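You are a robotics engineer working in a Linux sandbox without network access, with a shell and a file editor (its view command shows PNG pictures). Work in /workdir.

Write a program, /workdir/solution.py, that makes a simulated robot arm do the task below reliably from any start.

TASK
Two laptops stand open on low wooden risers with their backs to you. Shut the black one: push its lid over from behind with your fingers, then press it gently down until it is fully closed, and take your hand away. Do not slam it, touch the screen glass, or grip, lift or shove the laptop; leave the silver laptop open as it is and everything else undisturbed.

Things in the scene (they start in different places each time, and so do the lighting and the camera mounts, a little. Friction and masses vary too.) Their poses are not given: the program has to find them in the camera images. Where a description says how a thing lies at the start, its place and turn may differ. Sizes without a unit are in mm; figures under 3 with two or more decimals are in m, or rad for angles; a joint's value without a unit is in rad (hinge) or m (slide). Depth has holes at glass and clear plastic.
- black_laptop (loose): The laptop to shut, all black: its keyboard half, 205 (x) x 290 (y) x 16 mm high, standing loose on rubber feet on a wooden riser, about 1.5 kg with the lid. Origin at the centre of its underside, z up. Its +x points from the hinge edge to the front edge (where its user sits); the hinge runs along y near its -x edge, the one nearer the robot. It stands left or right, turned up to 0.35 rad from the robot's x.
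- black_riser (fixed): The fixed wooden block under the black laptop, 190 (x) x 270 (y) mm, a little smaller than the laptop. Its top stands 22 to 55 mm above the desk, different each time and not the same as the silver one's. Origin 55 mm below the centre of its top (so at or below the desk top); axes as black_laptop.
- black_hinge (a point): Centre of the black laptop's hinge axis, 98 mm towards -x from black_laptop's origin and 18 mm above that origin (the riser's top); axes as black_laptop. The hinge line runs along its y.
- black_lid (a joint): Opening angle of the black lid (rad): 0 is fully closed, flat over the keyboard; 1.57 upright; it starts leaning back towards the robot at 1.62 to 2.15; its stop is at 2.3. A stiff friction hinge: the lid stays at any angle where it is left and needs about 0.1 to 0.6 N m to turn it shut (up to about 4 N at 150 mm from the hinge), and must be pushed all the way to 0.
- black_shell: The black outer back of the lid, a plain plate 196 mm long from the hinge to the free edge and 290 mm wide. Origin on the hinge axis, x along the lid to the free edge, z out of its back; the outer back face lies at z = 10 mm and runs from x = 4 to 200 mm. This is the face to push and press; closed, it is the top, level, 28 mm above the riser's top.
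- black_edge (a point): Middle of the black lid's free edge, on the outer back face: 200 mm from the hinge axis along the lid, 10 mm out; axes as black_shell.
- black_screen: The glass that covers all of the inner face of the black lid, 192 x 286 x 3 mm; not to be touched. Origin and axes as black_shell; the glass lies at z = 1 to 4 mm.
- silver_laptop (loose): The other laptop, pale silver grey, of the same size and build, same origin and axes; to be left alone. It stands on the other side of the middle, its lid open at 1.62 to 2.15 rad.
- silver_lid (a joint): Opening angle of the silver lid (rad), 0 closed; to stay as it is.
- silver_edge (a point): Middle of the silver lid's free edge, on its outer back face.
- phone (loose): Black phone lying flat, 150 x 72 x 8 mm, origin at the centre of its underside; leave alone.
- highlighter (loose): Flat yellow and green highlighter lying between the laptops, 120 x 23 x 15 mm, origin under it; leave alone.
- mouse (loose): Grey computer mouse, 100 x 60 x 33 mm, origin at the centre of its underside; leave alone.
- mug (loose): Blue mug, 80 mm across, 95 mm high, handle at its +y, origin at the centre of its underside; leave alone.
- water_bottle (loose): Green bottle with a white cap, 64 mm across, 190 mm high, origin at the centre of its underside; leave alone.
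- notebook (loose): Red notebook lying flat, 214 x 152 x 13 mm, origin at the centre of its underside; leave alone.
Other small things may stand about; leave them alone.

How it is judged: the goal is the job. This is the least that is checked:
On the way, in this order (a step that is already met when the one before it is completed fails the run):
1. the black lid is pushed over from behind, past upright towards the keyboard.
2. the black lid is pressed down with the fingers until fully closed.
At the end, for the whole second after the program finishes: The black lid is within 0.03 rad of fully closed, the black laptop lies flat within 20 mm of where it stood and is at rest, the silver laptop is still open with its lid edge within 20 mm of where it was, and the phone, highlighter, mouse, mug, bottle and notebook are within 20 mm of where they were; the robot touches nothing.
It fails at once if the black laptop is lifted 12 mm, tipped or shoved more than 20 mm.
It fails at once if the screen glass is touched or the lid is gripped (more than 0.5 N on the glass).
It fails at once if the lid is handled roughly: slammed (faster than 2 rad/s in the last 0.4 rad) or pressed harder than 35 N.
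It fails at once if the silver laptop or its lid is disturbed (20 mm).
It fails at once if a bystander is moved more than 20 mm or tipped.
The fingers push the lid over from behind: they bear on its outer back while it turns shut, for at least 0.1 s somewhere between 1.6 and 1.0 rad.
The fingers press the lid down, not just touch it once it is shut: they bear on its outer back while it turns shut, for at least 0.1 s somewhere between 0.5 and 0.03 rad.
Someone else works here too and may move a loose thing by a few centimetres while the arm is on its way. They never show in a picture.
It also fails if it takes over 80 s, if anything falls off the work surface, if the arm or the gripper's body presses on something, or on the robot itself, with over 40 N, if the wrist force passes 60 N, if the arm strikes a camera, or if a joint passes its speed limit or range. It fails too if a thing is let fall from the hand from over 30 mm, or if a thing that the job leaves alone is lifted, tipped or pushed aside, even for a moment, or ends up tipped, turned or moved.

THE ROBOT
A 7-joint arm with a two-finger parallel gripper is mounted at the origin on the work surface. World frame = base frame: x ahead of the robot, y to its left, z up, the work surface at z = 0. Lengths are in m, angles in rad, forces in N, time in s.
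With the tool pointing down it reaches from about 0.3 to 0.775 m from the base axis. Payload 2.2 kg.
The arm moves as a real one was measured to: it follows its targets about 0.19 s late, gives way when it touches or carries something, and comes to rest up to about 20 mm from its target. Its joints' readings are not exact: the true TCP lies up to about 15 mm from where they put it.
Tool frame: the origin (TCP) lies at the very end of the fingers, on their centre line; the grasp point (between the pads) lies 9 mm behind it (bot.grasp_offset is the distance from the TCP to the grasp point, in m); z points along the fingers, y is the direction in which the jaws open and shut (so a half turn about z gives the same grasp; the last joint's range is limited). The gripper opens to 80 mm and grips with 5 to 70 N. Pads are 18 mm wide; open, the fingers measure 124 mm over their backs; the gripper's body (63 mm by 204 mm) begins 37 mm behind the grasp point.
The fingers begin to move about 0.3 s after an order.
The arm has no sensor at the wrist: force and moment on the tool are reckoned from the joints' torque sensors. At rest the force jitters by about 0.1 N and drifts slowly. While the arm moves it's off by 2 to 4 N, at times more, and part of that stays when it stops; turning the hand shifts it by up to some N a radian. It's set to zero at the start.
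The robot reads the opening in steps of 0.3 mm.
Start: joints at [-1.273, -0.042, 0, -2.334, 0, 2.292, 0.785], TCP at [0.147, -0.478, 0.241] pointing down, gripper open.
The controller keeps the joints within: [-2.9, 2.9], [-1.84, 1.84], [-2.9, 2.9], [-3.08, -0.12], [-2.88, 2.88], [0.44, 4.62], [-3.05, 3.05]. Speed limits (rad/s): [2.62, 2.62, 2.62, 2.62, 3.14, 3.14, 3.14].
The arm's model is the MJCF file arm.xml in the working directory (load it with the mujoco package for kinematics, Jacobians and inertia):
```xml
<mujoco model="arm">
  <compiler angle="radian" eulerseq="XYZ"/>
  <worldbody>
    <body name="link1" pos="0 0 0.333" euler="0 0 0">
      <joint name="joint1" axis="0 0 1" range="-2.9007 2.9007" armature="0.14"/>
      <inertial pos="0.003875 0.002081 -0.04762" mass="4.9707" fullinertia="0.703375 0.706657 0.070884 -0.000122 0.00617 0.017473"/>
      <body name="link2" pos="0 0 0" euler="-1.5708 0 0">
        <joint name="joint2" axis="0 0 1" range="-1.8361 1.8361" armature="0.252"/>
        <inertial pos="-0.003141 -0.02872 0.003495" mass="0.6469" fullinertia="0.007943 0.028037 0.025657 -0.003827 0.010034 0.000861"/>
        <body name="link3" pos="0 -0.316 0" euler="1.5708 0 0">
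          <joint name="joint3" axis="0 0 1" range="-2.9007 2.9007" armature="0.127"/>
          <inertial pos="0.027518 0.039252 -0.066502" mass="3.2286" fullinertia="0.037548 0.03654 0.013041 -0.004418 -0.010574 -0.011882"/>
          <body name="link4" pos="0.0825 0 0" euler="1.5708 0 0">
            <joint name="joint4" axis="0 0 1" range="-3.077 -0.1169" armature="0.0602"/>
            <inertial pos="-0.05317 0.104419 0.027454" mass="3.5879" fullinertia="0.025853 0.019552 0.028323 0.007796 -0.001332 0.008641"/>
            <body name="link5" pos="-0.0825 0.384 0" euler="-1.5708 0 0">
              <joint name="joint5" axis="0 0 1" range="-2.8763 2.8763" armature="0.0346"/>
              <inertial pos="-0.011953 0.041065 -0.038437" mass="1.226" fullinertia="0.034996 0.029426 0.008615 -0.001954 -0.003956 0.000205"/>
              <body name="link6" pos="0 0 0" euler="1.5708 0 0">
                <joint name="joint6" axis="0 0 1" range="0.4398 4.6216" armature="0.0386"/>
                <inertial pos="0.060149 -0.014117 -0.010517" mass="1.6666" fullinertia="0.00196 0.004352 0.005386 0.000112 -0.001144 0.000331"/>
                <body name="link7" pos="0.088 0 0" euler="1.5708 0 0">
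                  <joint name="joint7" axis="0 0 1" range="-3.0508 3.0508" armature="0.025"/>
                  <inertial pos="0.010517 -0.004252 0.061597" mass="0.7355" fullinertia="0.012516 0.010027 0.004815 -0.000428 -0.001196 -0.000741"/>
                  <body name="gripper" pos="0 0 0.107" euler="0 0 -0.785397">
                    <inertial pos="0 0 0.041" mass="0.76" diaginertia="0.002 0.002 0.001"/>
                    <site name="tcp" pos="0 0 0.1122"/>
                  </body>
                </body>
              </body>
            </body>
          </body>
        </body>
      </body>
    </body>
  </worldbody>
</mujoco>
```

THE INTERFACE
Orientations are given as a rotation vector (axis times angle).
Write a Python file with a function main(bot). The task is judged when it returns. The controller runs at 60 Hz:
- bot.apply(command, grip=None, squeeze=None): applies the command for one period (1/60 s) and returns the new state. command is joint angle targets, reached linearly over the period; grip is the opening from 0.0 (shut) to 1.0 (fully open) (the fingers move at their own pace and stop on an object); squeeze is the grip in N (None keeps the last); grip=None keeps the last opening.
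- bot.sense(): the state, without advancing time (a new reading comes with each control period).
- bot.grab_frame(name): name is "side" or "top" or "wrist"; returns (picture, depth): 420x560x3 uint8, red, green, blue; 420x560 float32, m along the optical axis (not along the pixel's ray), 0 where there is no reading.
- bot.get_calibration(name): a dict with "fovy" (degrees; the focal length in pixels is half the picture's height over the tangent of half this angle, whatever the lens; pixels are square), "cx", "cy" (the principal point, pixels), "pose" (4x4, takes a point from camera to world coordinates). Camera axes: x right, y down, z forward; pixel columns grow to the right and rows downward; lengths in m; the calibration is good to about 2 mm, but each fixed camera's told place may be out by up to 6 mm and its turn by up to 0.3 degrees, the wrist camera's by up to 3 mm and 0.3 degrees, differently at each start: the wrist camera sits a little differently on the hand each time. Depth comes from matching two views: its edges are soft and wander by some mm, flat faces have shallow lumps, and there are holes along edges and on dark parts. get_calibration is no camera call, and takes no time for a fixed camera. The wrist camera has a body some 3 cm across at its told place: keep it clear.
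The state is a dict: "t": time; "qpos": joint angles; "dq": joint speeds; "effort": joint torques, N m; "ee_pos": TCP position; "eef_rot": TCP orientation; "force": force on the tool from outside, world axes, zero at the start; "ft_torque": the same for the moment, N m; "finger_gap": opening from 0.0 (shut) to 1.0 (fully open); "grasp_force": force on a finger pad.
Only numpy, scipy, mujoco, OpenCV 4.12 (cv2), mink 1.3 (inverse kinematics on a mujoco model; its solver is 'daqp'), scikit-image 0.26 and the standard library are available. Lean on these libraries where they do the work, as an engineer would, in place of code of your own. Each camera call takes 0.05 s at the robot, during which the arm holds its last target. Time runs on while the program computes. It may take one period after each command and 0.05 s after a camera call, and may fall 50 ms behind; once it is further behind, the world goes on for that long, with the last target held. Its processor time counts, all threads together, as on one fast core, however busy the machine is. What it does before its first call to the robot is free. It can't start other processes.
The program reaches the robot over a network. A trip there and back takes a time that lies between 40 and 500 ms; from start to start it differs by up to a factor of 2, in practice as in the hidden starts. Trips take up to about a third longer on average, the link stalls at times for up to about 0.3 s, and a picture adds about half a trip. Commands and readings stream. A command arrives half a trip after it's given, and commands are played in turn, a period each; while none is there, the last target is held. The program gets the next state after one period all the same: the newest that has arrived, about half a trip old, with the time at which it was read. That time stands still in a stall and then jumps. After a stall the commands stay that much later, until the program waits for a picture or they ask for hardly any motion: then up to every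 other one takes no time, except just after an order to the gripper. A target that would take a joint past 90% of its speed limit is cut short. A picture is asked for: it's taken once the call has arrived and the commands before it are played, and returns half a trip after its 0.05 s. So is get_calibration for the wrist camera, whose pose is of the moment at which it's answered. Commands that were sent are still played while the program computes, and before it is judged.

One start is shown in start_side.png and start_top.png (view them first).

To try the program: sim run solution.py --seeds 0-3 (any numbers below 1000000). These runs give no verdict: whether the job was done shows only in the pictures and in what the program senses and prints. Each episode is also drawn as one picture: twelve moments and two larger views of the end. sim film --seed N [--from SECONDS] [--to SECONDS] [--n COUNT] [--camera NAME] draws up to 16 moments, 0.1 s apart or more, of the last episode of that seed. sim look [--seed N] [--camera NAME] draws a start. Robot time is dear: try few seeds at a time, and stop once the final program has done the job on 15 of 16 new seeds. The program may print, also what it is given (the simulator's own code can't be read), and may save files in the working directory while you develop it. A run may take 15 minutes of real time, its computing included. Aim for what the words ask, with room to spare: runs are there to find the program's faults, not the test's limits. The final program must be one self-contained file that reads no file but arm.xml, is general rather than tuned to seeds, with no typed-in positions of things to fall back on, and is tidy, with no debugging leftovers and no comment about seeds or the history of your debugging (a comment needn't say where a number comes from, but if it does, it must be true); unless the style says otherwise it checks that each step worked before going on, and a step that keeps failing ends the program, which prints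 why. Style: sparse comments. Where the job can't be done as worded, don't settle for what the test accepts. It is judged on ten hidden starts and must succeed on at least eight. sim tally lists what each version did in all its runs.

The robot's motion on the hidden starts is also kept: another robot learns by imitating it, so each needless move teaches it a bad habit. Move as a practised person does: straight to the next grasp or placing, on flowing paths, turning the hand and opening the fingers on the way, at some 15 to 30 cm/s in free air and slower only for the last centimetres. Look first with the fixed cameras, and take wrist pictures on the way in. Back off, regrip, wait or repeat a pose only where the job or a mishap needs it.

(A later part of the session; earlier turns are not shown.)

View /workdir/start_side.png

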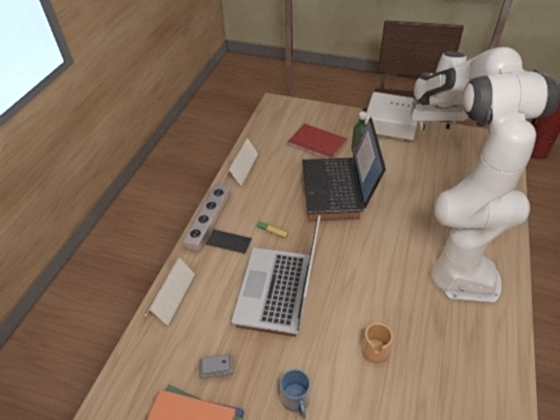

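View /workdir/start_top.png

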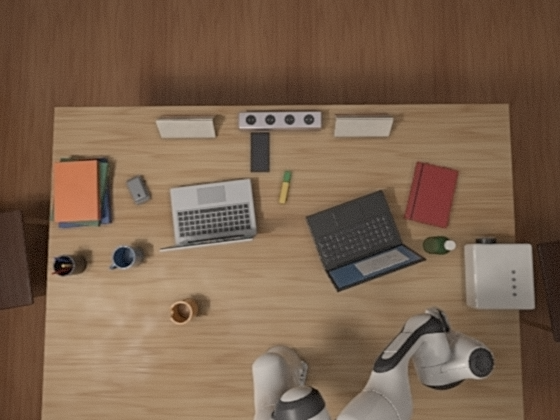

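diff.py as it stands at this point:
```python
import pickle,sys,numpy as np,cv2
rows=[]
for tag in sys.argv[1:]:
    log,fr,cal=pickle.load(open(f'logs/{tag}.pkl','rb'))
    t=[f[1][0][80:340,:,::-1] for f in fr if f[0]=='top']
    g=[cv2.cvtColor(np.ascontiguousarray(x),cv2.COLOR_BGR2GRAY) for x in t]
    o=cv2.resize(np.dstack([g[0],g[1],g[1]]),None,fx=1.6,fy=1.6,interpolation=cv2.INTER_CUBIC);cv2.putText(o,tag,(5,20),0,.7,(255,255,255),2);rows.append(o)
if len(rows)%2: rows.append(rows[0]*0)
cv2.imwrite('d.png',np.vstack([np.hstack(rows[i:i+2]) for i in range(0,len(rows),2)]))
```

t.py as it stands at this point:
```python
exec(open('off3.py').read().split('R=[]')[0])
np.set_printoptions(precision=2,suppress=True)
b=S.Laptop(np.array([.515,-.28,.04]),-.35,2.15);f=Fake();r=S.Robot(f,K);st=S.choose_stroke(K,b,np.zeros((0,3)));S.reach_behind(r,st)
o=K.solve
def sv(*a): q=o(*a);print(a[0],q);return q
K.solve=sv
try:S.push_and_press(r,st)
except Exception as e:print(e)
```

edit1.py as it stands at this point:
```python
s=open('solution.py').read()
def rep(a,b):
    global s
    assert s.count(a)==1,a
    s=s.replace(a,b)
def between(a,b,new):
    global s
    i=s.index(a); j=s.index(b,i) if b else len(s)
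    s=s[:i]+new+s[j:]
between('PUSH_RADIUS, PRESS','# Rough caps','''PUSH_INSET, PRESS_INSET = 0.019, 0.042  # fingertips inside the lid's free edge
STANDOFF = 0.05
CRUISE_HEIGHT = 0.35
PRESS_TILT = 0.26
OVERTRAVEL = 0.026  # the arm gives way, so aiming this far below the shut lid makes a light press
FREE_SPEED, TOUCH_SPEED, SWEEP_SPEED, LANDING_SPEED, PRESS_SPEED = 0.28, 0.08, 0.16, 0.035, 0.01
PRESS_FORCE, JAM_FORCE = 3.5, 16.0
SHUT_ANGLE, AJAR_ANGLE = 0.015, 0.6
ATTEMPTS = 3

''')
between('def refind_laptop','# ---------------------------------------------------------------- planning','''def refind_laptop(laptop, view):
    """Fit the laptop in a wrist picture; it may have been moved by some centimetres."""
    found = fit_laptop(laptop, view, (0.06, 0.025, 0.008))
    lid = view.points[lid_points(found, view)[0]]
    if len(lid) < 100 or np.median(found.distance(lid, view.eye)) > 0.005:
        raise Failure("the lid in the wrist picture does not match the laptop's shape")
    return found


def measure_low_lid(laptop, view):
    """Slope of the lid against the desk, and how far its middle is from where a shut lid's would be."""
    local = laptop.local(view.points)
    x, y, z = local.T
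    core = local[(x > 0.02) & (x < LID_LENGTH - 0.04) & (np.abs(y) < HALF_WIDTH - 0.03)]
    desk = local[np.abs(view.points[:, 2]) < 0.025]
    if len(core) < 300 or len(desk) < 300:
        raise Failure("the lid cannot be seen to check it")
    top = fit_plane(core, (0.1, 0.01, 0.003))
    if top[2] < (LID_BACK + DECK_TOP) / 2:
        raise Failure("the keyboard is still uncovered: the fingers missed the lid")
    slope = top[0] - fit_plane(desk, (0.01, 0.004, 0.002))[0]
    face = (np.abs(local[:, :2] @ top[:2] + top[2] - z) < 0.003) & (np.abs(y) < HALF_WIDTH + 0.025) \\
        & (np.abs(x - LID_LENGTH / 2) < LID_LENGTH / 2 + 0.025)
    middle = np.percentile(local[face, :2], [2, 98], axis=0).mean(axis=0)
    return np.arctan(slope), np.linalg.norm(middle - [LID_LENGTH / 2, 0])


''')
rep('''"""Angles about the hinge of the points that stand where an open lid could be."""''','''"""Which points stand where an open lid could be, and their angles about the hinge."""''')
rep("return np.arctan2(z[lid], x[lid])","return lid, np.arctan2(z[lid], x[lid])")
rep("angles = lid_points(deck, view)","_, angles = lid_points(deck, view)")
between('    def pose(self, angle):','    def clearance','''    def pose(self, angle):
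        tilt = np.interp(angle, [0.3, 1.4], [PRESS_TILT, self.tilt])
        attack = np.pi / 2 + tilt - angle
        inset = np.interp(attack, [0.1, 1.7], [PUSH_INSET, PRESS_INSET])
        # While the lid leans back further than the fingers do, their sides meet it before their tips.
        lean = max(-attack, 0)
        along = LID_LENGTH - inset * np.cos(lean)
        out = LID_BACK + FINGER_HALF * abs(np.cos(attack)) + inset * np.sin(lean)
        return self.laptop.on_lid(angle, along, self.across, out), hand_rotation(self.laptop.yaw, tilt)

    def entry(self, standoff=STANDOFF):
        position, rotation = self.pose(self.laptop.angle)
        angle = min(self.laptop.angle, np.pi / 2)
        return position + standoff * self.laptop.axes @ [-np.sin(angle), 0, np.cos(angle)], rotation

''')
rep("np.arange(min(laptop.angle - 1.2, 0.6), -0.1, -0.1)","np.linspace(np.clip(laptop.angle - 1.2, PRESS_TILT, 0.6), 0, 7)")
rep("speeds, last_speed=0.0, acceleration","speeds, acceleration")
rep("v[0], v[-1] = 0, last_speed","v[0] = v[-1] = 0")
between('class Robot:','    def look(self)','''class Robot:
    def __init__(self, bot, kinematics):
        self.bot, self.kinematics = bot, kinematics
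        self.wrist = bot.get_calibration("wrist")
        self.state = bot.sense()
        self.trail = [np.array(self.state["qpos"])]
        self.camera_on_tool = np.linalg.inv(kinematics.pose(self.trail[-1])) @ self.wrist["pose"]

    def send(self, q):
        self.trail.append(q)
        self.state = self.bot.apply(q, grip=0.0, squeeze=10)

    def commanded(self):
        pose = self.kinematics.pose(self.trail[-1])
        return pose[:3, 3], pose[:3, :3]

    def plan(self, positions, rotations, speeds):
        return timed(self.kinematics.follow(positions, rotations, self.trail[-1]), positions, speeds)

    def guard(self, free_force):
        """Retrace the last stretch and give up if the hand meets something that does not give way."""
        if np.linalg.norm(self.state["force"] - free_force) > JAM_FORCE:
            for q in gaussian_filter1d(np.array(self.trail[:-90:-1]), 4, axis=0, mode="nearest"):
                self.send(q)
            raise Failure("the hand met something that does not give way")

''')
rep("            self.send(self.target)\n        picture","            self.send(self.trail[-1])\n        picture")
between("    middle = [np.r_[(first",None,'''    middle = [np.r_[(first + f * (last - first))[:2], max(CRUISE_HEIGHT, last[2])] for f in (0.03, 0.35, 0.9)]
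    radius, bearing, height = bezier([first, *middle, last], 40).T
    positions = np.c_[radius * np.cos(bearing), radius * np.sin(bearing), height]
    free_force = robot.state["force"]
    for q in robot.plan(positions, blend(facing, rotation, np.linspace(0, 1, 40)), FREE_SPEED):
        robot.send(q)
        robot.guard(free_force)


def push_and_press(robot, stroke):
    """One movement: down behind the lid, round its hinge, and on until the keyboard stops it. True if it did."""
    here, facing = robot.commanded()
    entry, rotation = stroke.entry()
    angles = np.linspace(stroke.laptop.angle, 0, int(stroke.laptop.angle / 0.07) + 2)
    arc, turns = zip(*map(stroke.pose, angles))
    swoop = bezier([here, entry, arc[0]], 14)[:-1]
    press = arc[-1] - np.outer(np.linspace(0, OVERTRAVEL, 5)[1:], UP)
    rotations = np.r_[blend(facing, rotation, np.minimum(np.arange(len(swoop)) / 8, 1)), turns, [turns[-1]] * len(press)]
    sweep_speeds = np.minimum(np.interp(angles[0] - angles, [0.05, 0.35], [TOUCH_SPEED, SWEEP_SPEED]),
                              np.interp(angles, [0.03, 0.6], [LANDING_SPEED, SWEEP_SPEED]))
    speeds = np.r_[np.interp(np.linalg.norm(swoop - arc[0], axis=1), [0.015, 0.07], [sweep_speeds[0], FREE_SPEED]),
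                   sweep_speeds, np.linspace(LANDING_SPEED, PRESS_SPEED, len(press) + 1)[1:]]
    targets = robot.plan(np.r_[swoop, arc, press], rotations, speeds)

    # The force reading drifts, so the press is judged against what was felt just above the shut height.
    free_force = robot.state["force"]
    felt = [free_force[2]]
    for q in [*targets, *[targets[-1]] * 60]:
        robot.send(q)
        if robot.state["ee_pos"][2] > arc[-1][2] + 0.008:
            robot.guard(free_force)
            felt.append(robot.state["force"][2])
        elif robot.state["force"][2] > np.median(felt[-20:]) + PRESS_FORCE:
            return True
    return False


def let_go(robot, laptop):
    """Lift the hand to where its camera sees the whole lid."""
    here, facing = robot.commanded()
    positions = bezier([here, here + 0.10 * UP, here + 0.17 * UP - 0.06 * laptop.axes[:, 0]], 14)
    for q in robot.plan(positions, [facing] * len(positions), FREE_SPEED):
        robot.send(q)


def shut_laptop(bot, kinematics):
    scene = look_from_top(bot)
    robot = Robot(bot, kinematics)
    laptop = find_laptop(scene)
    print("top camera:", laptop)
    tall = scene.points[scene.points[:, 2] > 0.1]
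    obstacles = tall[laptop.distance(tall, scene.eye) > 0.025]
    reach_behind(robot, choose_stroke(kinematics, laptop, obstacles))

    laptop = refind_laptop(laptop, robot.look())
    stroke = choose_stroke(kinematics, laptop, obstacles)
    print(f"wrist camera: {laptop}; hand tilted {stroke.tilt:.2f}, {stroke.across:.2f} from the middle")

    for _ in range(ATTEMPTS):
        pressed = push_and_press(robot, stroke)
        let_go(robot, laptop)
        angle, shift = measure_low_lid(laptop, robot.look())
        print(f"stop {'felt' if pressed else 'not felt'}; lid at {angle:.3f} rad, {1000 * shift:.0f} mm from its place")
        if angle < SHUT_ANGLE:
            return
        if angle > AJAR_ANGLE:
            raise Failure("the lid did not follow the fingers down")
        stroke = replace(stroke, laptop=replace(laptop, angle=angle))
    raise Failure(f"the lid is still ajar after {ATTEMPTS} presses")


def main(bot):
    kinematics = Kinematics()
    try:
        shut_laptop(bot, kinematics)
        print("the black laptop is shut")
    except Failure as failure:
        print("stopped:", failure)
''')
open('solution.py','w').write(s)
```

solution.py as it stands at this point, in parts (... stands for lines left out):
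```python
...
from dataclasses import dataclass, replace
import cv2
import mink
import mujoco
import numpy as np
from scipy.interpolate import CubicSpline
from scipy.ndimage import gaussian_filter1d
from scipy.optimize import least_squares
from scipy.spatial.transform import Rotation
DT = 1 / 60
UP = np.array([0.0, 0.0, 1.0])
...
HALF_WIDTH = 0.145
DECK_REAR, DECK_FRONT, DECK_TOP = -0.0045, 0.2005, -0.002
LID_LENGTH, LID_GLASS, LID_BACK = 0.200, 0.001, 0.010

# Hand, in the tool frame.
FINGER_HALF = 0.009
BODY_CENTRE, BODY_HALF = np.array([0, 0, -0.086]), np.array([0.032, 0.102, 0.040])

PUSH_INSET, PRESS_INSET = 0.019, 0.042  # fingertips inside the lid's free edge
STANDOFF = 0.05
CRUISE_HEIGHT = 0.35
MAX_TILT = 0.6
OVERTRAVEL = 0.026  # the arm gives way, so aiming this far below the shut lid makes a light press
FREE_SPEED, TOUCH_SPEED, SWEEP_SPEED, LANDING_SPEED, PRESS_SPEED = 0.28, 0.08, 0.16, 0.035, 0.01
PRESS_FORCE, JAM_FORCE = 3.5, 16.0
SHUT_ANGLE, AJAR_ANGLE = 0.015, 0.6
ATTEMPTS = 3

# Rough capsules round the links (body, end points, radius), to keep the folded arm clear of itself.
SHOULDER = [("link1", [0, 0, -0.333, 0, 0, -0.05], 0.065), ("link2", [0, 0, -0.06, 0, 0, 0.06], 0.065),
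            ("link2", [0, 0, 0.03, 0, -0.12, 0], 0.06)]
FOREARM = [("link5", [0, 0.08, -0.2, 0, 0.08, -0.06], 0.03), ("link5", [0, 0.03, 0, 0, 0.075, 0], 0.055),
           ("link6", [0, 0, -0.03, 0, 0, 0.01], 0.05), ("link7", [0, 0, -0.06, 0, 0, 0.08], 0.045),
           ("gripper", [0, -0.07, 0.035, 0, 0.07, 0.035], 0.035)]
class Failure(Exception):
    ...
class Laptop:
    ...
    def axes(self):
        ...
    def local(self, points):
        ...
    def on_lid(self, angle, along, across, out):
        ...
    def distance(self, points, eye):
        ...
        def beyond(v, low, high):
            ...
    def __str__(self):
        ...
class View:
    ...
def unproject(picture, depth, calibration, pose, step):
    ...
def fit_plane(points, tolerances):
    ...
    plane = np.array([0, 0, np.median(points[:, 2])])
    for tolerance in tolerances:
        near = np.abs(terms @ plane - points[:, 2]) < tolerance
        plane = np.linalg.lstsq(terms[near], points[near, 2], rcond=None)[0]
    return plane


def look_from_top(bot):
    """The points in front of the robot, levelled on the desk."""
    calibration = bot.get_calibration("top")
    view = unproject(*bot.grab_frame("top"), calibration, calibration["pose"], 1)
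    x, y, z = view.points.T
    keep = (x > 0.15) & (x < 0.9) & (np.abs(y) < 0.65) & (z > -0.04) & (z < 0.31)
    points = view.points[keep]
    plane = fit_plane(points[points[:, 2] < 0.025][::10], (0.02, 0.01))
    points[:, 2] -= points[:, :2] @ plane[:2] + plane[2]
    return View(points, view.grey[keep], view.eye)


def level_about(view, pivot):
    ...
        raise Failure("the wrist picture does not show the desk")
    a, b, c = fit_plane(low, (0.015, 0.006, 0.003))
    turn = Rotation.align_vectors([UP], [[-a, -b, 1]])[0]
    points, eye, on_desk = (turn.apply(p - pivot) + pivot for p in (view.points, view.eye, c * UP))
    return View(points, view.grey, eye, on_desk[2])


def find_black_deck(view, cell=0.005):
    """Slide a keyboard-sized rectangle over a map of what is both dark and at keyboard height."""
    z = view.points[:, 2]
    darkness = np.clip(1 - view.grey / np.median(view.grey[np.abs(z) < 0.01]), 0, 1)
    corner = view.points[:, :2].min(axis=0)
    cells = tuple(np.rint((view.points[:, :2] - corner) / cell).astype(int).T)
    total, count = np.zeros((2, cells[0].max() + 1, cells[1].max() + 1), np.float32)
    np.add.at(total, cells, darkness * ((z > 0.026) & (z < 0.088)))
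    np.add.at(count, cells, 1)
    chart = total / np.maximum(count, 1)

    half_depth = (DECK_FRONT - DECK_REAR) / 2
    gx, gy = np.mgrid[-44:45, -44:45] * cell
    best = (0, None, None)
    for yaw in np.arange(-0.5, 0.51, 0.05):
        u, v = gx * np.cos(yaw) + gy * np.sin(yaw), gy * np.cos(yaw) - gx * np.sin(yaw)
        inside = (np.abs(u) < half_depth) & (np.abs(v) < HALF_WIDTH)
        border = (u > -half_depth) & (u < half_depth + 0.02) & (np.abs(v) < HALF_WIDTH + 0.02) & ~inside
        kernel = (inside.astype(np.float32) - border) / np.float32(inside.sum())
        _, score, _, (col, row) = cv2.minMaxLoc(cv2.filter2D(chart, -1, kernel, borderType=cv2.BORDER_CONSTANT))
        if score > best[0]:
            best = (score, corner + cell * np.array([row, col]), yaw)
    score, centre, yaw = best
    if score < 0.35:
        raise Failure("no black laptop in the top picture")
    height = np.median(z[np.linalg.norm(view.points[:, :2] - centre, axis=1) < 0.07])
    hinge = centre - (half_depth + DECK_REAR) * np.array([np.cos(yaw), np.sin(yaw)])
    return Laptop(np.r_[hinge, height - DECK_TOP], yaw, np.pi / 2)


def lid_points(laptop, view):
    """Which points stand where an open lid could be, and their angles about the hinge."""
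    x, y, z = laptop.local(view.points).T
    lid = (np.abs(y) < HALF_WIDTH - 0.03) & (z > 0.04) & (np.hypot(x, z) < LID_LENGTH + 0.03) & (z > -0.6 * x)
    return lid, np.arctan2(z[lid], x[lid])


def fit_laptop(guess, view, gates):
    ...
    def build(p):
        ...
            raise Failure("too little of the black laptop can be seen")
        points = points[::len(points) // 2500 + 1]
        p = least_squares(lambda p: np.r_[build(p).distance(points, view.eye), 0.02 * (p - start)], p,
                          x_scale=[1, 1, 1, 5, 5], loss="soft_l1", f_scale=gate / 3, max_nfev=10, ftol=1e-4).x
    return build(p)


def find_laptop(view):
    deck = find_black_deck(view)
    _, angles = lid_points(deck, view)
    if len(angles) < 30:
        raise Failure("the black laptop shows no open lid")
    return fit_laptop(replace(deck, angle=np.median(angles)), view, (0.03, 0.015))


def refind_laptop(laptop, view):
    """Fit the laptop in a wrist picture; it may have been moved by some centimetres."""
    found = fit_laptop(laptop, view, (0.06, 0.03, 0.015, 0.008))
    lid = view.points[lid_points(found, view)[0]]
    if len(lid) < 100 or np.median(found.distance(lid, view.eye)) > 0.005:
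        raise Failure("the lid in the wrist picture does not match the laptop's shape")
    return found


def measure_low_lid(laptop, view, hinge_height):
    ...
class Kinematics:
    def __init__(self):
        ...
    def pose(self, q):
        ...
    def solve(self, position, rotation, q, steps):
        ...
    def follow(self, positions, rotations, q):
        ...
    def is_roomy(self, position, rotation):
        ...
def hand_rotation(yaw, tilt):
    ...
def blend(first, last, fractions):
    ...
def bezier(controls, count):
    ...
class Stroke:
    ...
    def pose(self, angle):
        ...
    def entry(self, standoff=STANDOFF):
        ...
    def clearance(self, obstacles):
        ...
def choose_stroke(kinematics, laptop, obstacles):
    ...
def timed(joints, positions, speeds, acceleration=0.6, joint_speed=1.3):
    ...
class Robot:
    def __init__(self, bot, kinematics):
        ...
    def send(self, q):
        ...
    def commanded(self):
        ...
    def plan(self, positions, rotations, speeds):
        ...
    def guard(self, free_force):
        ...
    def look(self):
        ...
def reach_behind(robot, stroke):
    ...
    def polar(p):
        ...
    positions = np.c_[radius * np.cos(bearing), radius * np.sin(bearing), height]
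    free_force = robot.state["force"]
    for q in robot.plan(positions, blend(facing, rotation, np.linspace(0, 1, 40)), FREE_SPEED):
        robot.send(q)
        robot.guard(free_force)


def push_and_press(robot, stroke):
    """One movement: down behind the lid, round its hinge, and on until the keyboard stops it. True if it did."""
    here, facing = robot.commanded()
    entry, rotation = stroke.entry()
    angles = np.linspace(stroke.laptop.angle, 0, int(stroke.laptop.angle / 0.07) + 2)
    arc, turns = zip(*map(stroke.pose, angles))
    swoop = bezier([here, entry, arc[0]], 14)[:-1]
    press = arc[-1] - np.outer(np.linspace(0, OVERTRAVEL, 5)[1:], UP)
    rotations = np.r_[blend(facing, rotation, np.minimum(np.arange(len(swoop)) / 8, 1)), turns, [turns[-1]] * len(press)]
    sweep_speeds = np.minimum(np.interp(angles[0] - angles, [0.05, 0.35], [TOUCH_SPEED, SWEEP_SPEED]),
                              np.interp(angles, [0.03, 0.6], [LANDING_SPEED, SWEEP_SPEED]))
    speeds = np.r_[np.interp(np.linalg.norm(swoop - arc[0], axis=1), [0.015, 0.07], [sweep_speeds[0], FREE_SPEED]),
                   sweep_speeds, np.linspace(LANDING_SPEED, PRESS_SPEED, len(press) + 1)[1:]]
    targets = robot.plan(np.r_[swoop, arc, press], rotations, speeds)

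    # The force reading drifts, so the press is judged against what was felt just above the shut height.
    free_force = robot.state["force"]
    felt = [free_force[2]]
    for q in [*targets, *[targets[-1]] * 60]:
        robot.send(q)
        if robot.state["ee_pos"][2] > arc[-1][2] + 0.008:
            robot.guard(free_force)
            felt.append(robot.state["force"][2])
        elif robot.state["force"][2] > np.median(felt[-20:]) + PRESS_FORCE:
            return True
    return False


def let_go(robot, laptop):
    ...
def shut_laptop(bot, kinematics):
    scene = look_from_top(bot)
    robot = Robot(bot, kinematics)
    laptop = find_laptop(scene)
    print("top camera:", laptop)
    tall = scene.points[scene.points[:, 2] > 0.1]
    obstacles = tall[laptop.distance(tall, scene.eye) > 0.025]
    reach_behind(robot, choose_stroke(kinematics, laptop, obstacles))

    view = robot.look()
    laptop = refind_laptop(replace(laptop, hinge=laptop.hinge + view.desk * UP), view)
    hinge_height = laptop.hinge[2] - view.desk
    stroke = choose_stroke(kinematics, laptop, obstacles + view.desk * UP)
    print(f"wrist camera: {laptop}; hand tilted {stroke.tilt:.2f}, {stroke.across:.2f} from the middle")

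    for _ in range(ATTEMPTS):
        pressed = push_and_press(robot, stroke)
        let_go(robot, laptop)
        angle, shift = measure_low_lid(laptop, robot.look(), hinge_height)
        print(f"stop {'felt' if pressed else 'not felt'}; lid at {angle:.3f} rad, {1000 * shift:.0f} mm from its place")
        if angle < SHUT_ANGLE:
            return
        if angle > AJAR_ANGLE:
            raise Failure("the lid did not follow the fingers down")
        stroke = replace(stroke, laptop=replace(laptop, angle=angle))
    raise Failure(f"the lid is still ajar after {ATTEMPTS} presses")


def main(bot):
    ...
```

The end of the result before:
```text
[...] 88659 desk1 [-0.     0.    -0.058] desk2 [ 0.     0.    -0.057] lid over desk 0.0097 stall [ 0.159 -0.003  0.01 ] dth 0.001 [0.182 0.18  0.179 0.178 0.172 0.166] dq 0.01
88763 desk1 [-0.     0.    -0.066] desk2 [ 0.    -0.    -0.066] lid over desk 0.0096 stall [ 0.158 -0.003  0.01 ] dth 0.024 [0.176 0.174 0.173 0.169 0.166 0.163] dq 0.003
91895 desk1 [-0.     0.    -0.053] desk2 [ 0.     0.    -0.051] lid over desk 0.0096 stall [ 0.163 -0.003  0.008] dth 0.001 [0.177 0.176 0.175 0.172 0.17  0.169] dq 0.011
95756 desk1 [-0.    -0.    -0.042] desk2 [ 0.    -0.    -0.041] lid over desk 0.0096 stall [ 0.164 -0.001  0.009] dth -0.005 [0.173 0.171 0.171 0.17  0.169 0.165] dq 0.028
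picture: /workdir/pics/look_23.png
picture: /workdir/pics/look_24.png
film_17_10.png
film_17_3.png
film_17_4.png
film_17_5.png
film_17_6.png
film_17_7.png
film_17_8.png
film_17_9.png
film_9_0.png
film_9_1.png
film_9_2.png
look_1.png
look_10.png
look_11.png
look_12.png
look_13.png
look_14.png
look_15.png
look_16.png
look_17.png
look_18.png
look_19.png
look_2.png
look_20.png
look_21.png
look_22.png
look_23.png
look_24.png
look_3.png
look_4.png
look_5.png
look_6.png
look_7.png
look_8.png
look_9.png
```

```bash
cd /workdir; sed -i 's/PUSH_INSET, PRESS_INSET = 0.019/PUSH_INSET, PRESS_INSET = 0.021/' solution.py; python -c "
import cv2,numpy as np
r=[]
for i in range(1,25):
    a=cv2.imread(f'pics/look_{i}.png');a=cv2.resize(a,(560,420))[120:340,60:500].copy();cv2.putText(a,str(i+10),(5,20),0,.7,(255,255,255),2);r.append(a)
cv2.imwrite('d.png',np.vstack([np.hstack(r[i:i+4]) for i in range(0,24,4)]))"
```

View /workdir/d.png

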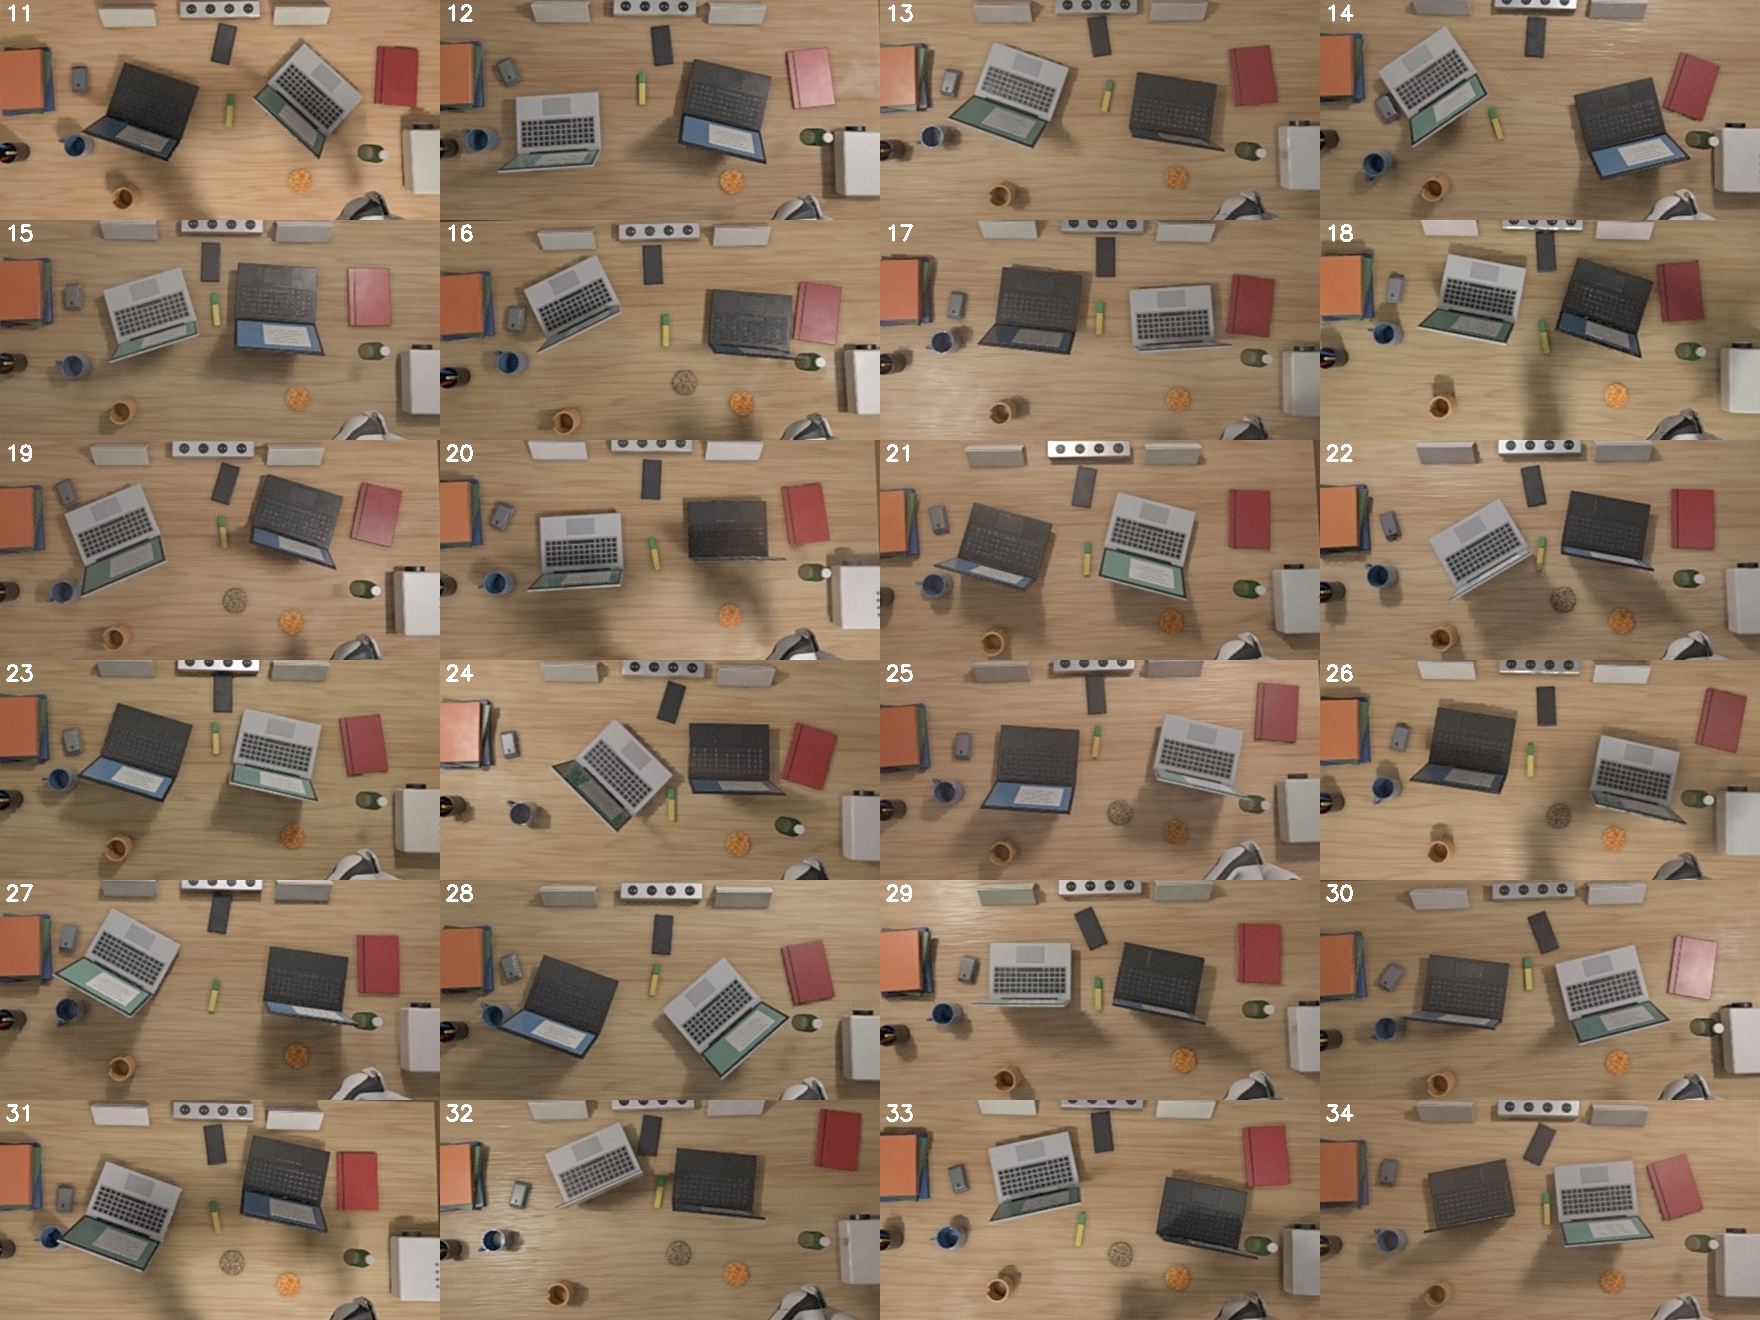

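```bash
cd /workdir; cat solution.py tail_dev.py > dev.py; sim run dev.py --seeds 14,15,20,32,33,34 | tee r2.txt;  python diff.py $(grep tag r2.txt | awk '{print $2}')
```

View /workdir/d.png

```text
seed 14: ran (14.54 s, 0.14 s of it while the program computed)
  peaks (forces smoothed over 0.04 s; joint_speed as a share of its limit): {'wrist_N': 15.45, 'joint_speed': 0.42}
  printed:
    top camera: hinge [ 0.377 -0.331  0.062], yaw 0.26, lid 1.963
    wrist camera: hinge [ 0.377 -0.338  0.072], yaw 0.24, lid 1.978; hand tilted 0.60, 0.00 from the middle
    stop felt; lid at -0.000 rad, 3 mm from its place
    the black laptop is shut
    tag 32244
seed 15: ran (3.48 s, 0.09 s of it while the program computed)
  peaks (forces smoothed over 0.04 s; joint_speed as a share of its limit): {'wrist_N': 0.06, 'joint_speed': 0.0}
  printed:
    stopped: no black laptop in the top picture
    tag 94883
seed 20: ran (13.6 s, 0.13 s of it while the program computed)
  peaks (forces smoothed over 0.04 s; joint_speed as a share of its limit): {'wrist_N': 12.6, 'joint_speed': 0.28}
  printed:
    top camera: hinge [ 0.47  -0.286  0.043], yaw 0.02, lid 1.676
    wrist camera: hinge [ 0.466 -0.283  0.056], yaw 0.01, lid 1.631; hand tilted 0.43, 0.00 from the middle
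    stop felt; lid at 0.000 rad, 4 mm from its place
    the black laptop is shut
    tag 44436
seed 32: ran (13.3 s, 0.12 s of it while the program computed)
  peaks (forces smoothed over 0.04 s; joint_speed as a share of its limit): {'wrist_N': 13.52, 'joint_speed': 0.28}
  printed:
    top camera: hinge [ 0.49  -0.196  0.052], yaw -0.12, lid 1.749
    wrist camera: hinge [ 0.494 -0.206  0.064], yaw -0.14, lid 1.709; hand tilted 0.45, 0.00 from the middle
    stop felt; lid at -0.000 rad, 6 mm from its place
    the black laptop is shut
    tag 77225
seed 33: ran (12.98 s, 0.11 s of it while the program computed)
  peaks (forces smoothed over 0.04 s; joint_speed as a share of its limit): {'wrist_N': 13.7, 'joint_speed': 0.27}
  printed:
    top camera: hinge [ 0.386 -0.348  0.069], yaw -0.17, lid 1.682
    wrist camera: hinge [ 0.383 -0.349  0.078], yaw -0.18, lid 1.633; hand tilted 0.43, 0.06 from the middle
    stop felt; lid at -0.000 rad, 6 mm from its place
    the black laptop is shut
    tag 29081
seed 34: ran (13.95 s, 0.12 s of it while the program computed)
  peaks (forces smoothed over 0.04 s; joint_speed as a share of its limit): {'wrist_N': 12.94, 'joint_speed': 0.28}
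  printed:
    top camera: hinge [0.469 0.211 0.04 ], yaw 0.20, lid 1.711
    wrist camera: hinge [0.464 0.217 0.048], yaw 0.21, lid 1.656; hand tilted 0.40, 0.00 from the middle
    stop felt; lid at 0.001 rad, 4 mm from its place
    the black laptop is shut
    tag 27743
seed 14 drawn, picture: /workdir/pics/film_23_14.png
seed 20 drawn, picture: /workdir/pics/film_23_20.png
seed 32 drawn, picture: /workdir/pics/film_23_32.png
seed 33 drawn, picture: /workdir/pics/film_23_33.png
seed 34 drawn, picture: /workdir/pics/film_23_34.png
6 run
```

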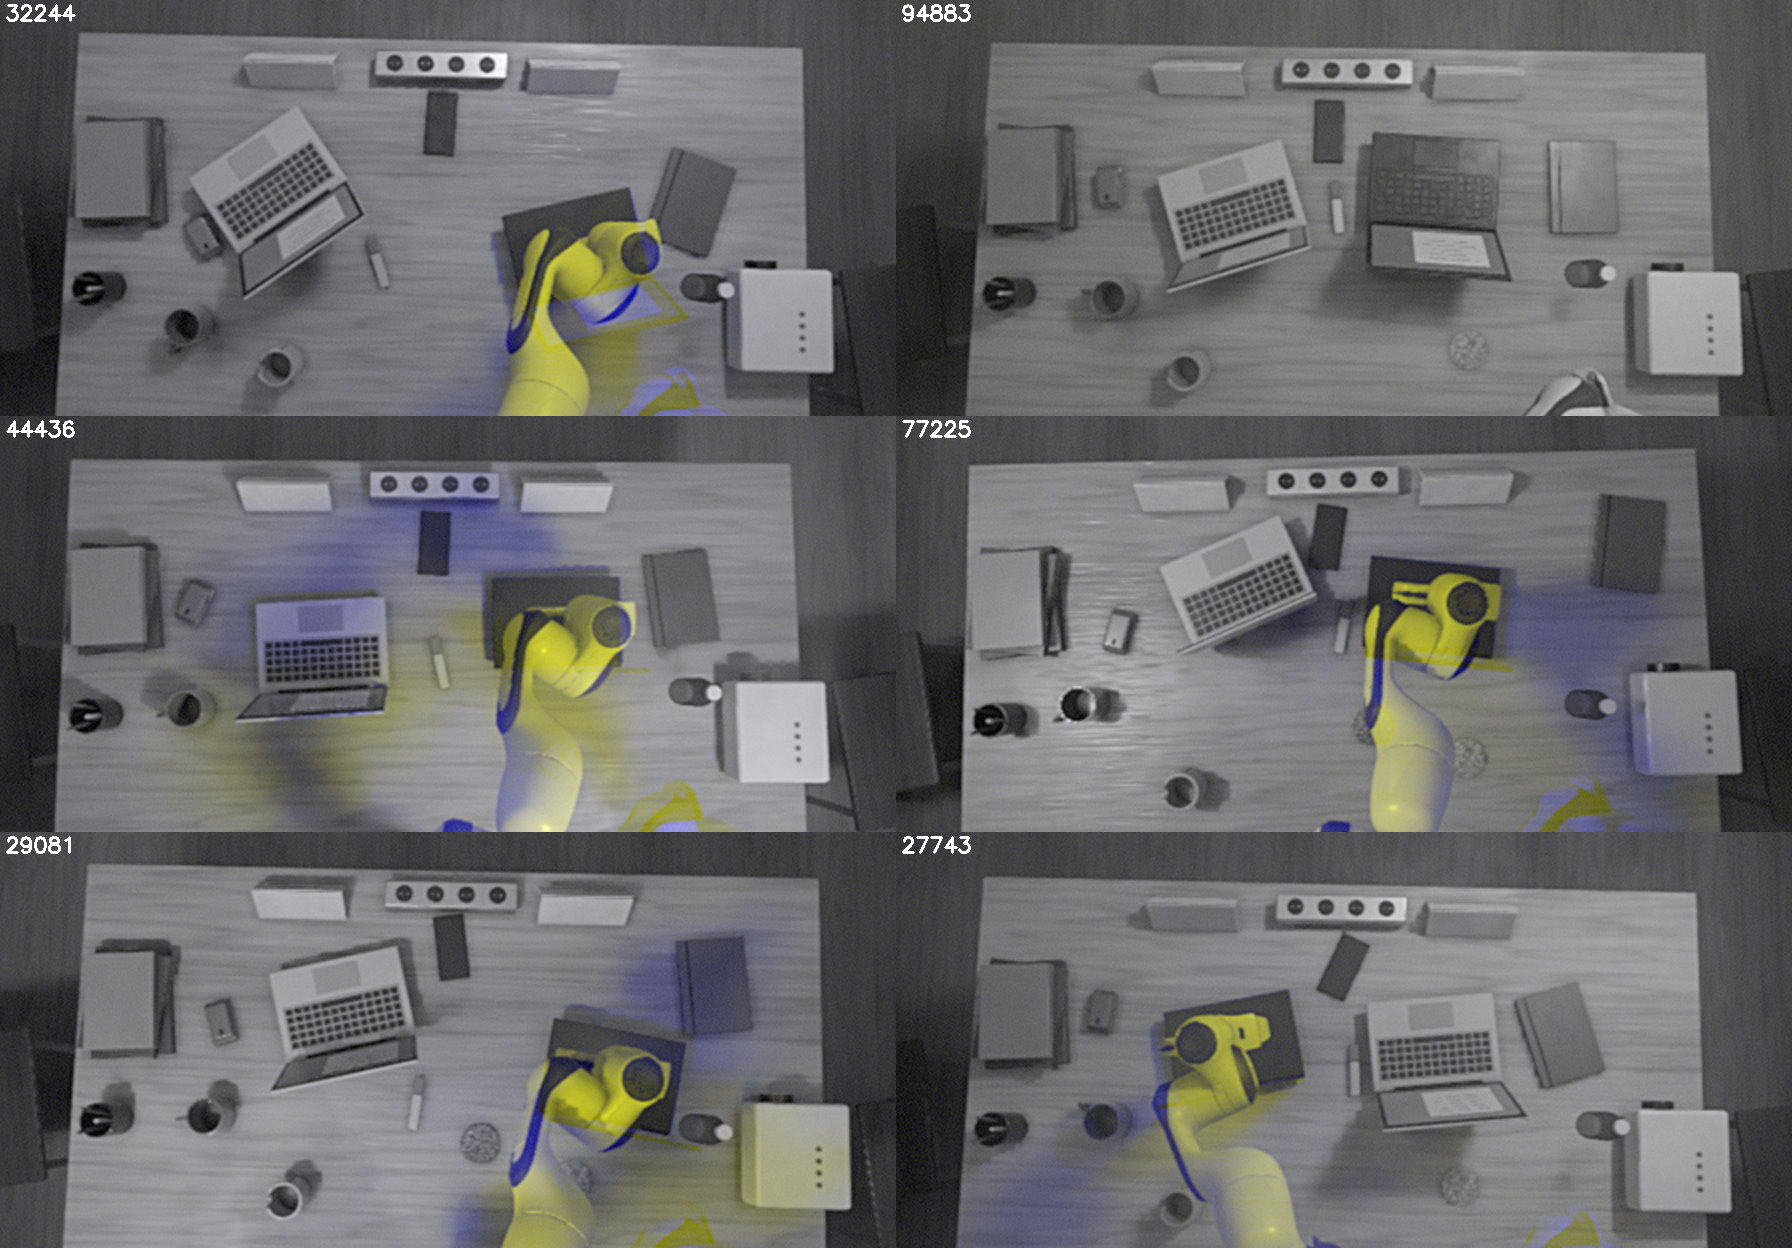

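```bash
cd /workdir; export OMP_NUM_THREADS=1; cat > edit4.py <<'E'
exec(open('edit1.py').read().split("between('PUSH_RADIUS")[0])
rep('''def look_from_top(bot):
    """The points in front of the robot, levelled on the desk."""
    calibration = bot.get_calibration("top")
    view = unproject(*bot.grab_frame("top"),''','''def look_fixed(bot, camera):
    """The points in front of the robot, levelled on the desk."""
    calibration = bot.get_calibration(camera)
    view = unproject(*bot.grab_frame(camera),''')
between("def find_black_deck","def lid_points",'''def find_decks(view, cell=0.006):
    """Slide a keyboard-sized rectangle over a map of what is at keyboard height; the two best places."""
    z = view.points[:, 2]
    corner = view.points[:, :2].min(axis=0)
    cells = tuple(np.rint((view.points[:, :2] - corner) / cell).astype(int).T)
    total, count = np.zeros((2, cells[0].max() + 1, cells[1].max() + 1), np.float32)
    np.add.at(total, cells, (z > 0.026) & (z < 0.088))
    np.add.at(count, cells, 1)
    chart = total / np.maximum(count, 1)

    half_depth = (DECK_FRONT - DECK_REAR) / 2
    gx, gy = np.mgrid[-36:37, -36:37] * cell
    yaws, scores = np.arange(-0.9, 0.91, 0.06), []
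    for yaw in yaws:
        u, v = gx * np.cos(yaw) + gy * np.sin(yaw), gy * np.cos(yaw) - gx * np.sin(yaw)
        inside = (np.abs(u) < half_depth) & (np.abs(v) < HALF_WIDTH)
        border = (u > -half_depth) & (u < half_depth + 0.02) & (np.abs(v) < HALF_WIDTH + 0.02) & ~inside
        kernel = (inside.astype(np.float32) - border) / np.float32(inside.sum())
        scores.append(cv2.filter2D(chart, -1, kernel, borderType=cv2.BORDER_CONSTANT))
    scores = np.array(scores)

    places = corner + cell * np.moveaxis(np.indices(chart.shape), 0, -1)
    decks = []
    for _ in range(2):
        if scores.max() < 0.6:
            raise Failure("the top picture does not show two laptops")
        turn, row, col = np.unravel_index(scores.argmax(), scores.shape)
        centre, yaw = places[row, col], yaws[turn]
        height = np.median(z[np.linalg.norm(view.points[:, :2] - centre, axis=1) < 0.07])
        hinge = centre - (half_depth + DECK_REAR) * np.array([np.cos(yaw), np.sin(yaw)])
        decks.append(Laptop(np.r_[hinge, height - DECK_TOP], yaw, np.pi / 2))
        scores[:, np.linalg.norm(places - centre, axis=-1) < 0.22] = 0
    return decks


def brightness(deck, views):
    """Grey level of the palm rest in the view where it is darkest, since glare only adds to it."""
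    levels = []
    for view in views:
        x, y, z = deck.local(view.points).T
        rest = (x > 0.135) & (x < DECK_FRONT - 0.015) & (np.abs(y) < HALF_WIDTH - 0.02) & (np.abs(z) < 0.02)
        if rest.sum() > 50:
            levels.append(np.median(view.grey[rest]) / np.median(view.grey[np.abs(view.points[:, 2]) < 0.01]))
    return min(levels, default=np.inf)


''')
between("def find_laptop(view)","def refind_laptop",'''def find_black_laptop(top, side):
    (dark, deck), (pale, _) = sorted(((brightness(d, (top, side)), d) for d in find_decks(top)), key=lambda p: p[0])
    if dark > 0.8 * pale:
        raise Failure("the black laptop cannot be told from the silver one")
    angles = np.concatenate([lid_points(deck, view)[1] for view in (top, side)])
    if len(angles) < 30:
        raise Failure("the black laptop shows no open lid")
    return fit_laptop(replace(deck, angle=np.median(angles)), top, (0.03, 0.015))


''')
rep("""    scene = look_from_top(bot)
""","""    top, side = look_fixed(bot, "top"), look_fixed(bot, "side")
""")
rep("find_laptop(scene)","find_black_laptop(top, side)")
rep("scene.points[scene.points[:, 2] > 0.1]","top.points[top.points[:, 2] > 0.1]")
rep("scene.eye","top.eye")
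rep('"top camera:"','"fixed cameras:"')
rep("OVERTRAVEL = 0.026","OVERTRAVEL = 0.021")
rep("def push_and_press(robot, stroke):","def push_and_press(robot, stroke, overtravel):")
rep("np.linspace(0, OVERTRAVEL, 5)","np.linspace(0, overtravel, 5)")
rep("""    for _ in range(ATTEMPTS):
        pressed = push_and_press(robot, stroke)""","""    for attempt in range(ATTEMPTS):
        pressed = push_and_press(robot, stroke, OVERTRAVEL + 0.005 * attempt)""")
open('solution.py','w').write(s)
E
python edit4.py; cat > off5.py <<'E'
import pickle,glob,time,numpy as np,solution as S
np.set_printoptions(precision=2,suppress=True,linewidth=200)
class B:
    def __init__(s,fr,cal): s.fr,s.cal=fr,cal
    def get_calibration(s,n): return s.cal[n]
    def grab_frame(s,n): return [f[1] for f in s.fr if f[0]==n][0]
L=[(f,B([(n,D[n][:2]) for n in('top','side')],{n:D[n][2] for n in('top','side')})) for f in sorted(glob.glob('data/*')) for D in [pickle.load(open(f,'rb'))]]
L+=[(f,B(*pickle.load(open(f,'rb'))[1:])) for f in sorted(glob.glob('logs/*'))]
for f,b in L:
    t=time.process_time();top,side=S.look_fixed(b,'top'),S.look_fixed(b,'side');l=S.find_black_laptop(top,side);t=time.process_time()-t
    print(f,l,np.array([[S.brightness(d,[v]) for v in(top,side)] for d in S.find_decks(top)]).ravel(),[len(S.lid_points(l,v)[1]) for v in(top,side)],round(t,2))
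E
python off5.py; sed 's/if scores.max() < 0.6:/print(round(scores.max(),2),end=" ")\n        if False:/' solution.py > s2.py; sed 's/import pickle,glob,time,numpy as np,solution/import pickle,glob,time,numpy as np,s2/' off5.py > t.py; python t.py | cut -c1-10 | xargs
```

```text
data/c0_911.pkl hinge [0.4  0.35 0.04], yaw -0.35, lid 1.932 [1.12 1.08 0.51 0.44] [1724, 426] 0.12
data/c1_915.pkl hinge [0.53 0.18 0.07], yaw -0.28, lid 2.008 [1.1  1.06 0.48 0.4 ] [1485, 70] 0.11
data/c2_913.pkl hinge [ 0.46 -0.27  0.04], yaw 0.32, lid 1.837 [0.47 0.36 1.14 1.11] [1099, 886] 0.11
data/c3_912.pkl hinge [ 0.53 -0.29  0.07], yaw 0.07, lid 1.997 [1.21 1.16 0.4  0.38] [1345, 426] 0.11
data/c4_1494.pkl hinge [ 0.44 -0.24  0.06], yaw -0.16, lid 1.902 [1.19 1.13 0.4  0.33] [1099, 83] 0.11
data/c5_1491.pkl hinge [0.51 0.38 0.07], yaw -0.29, lid 2.127 [0.95 0.92 0.5  0.55] [1948, 1245] 0.11
logs/20229.pkl hinge [ 0.44 -0.24  0.06], yaw -0.16, lid 1.902 [1.19 1.12 0.4  0.3 ] [1099, 19] 0.11
logs/20696.pkl hinge [ 0.46 -0.27  0.04], yaw 0.32, lid 1.837 [0.47 0.34 1.14 1.12] [1099, 21] 0.11
logs/24355.pkl hinge [ 0.49 -0.27  0.04], yaw 0.08, lid 1.924 [1.23 1.18 0.43 0.41] [1152, 27] 0.11
logs/27743.pkl hinge [0.47 0.21 0.04], yaw 0.20, lid 1.720 [1.25 1.32 0.56 0.75] [31, 111] 0.11
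logs/29081.pkl hinge [ 0.39 -0.35  0.07], yaw -0.17, lid 1.682 [1.23 1.18 0.57 0.44] [350, 49] 0.11
logs/31256.pkl hinge [0.52 0.38 0.07], yaw -0.29, lid 2.127 [0.95 1.1  0.5  0.43] [1948, 66] 0.11
logs/32244.pkl hinge [ 0.38 -0.33  0.06], yaw 0.25, lid 1.962 [0.53 0.5  1.22 1.27] [1770, 27] 0.11
logs/34990.pkl hinge [0.53 0.18 0.07], yaw -0.28, lid 2.008 [1.1  1.05 0.48 0.39] [1485, 122] 0.11
logs/40224.pkl hinge [0.46 0.26 0.05], yaw 0.19, lid 1.940 [1.26 1.17 0.42 0.51] [1211, 35] 0.11
logs/44436.pkl hinge [ 0.47 -0.29  0.04], yaw 0.02, lid 1.676 [1.26 1.02 0.56 0.48] [197, 27] 0.11
logs/65287.pkl hinge [ 0.53 -0.29  0.06], yaw 0.07, lid 1.997 [1.21 1.17 0.4  0.34] [1347, 40] 0.11
logs/77225.pkl hinge [ 0.49 -0.2   0.05], yaw -0.12, lid 1.749 [0.42 0.37 1.3  1.23] [407, 71] 0.11
logs/88659.pkl hinge [0.49 0.21 0.06], yaw 0.02, lid 1.969 [0.59 0.49 1.22 1.12] [1259, 28] 0.11
logs/88763.pkl hinge [0.52 0.4  0.07], yaw -0.33, lid 1.839 [1.12 0.9  0.49 0.49] [1175, 70] 0.11
logs/91895.pkl hinge [0.48 0.24 0.05], yaw -0.09, lid 1.780 [0.46 0.42 0.98 1.05] [757, 66] 0.11
logs/94883.pkl hinge [ 0.53 -0.19  0.06], yaw -0.04, lid 2.183 [1.25 1.42 0.79 0.79] [1766, 751] 0.11
logs/95756.pkl hinge [0.4  0.35 0.04], yaw -0.35, lid 1.932 [1.12 1.08 0.51 0.43] [1724, 130] 0.11
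0.96 0.96 0.96 0.95 0.96 0.95 0.96 0.95 0.96 0.95 0.94 0.93 0.96 0.95 0.96 0.95 0.96 0.96 0.96 0.94 0.94 0.93 0.94 0.93 0.96 0.94 0.96 0.95 0.96 0.96 0.96 0.94 0.96 0.95 0.96 0.91 0.96 0.95 0.97 0.95 0.95 0.95 0.96 0.95 0.96 0.96
```

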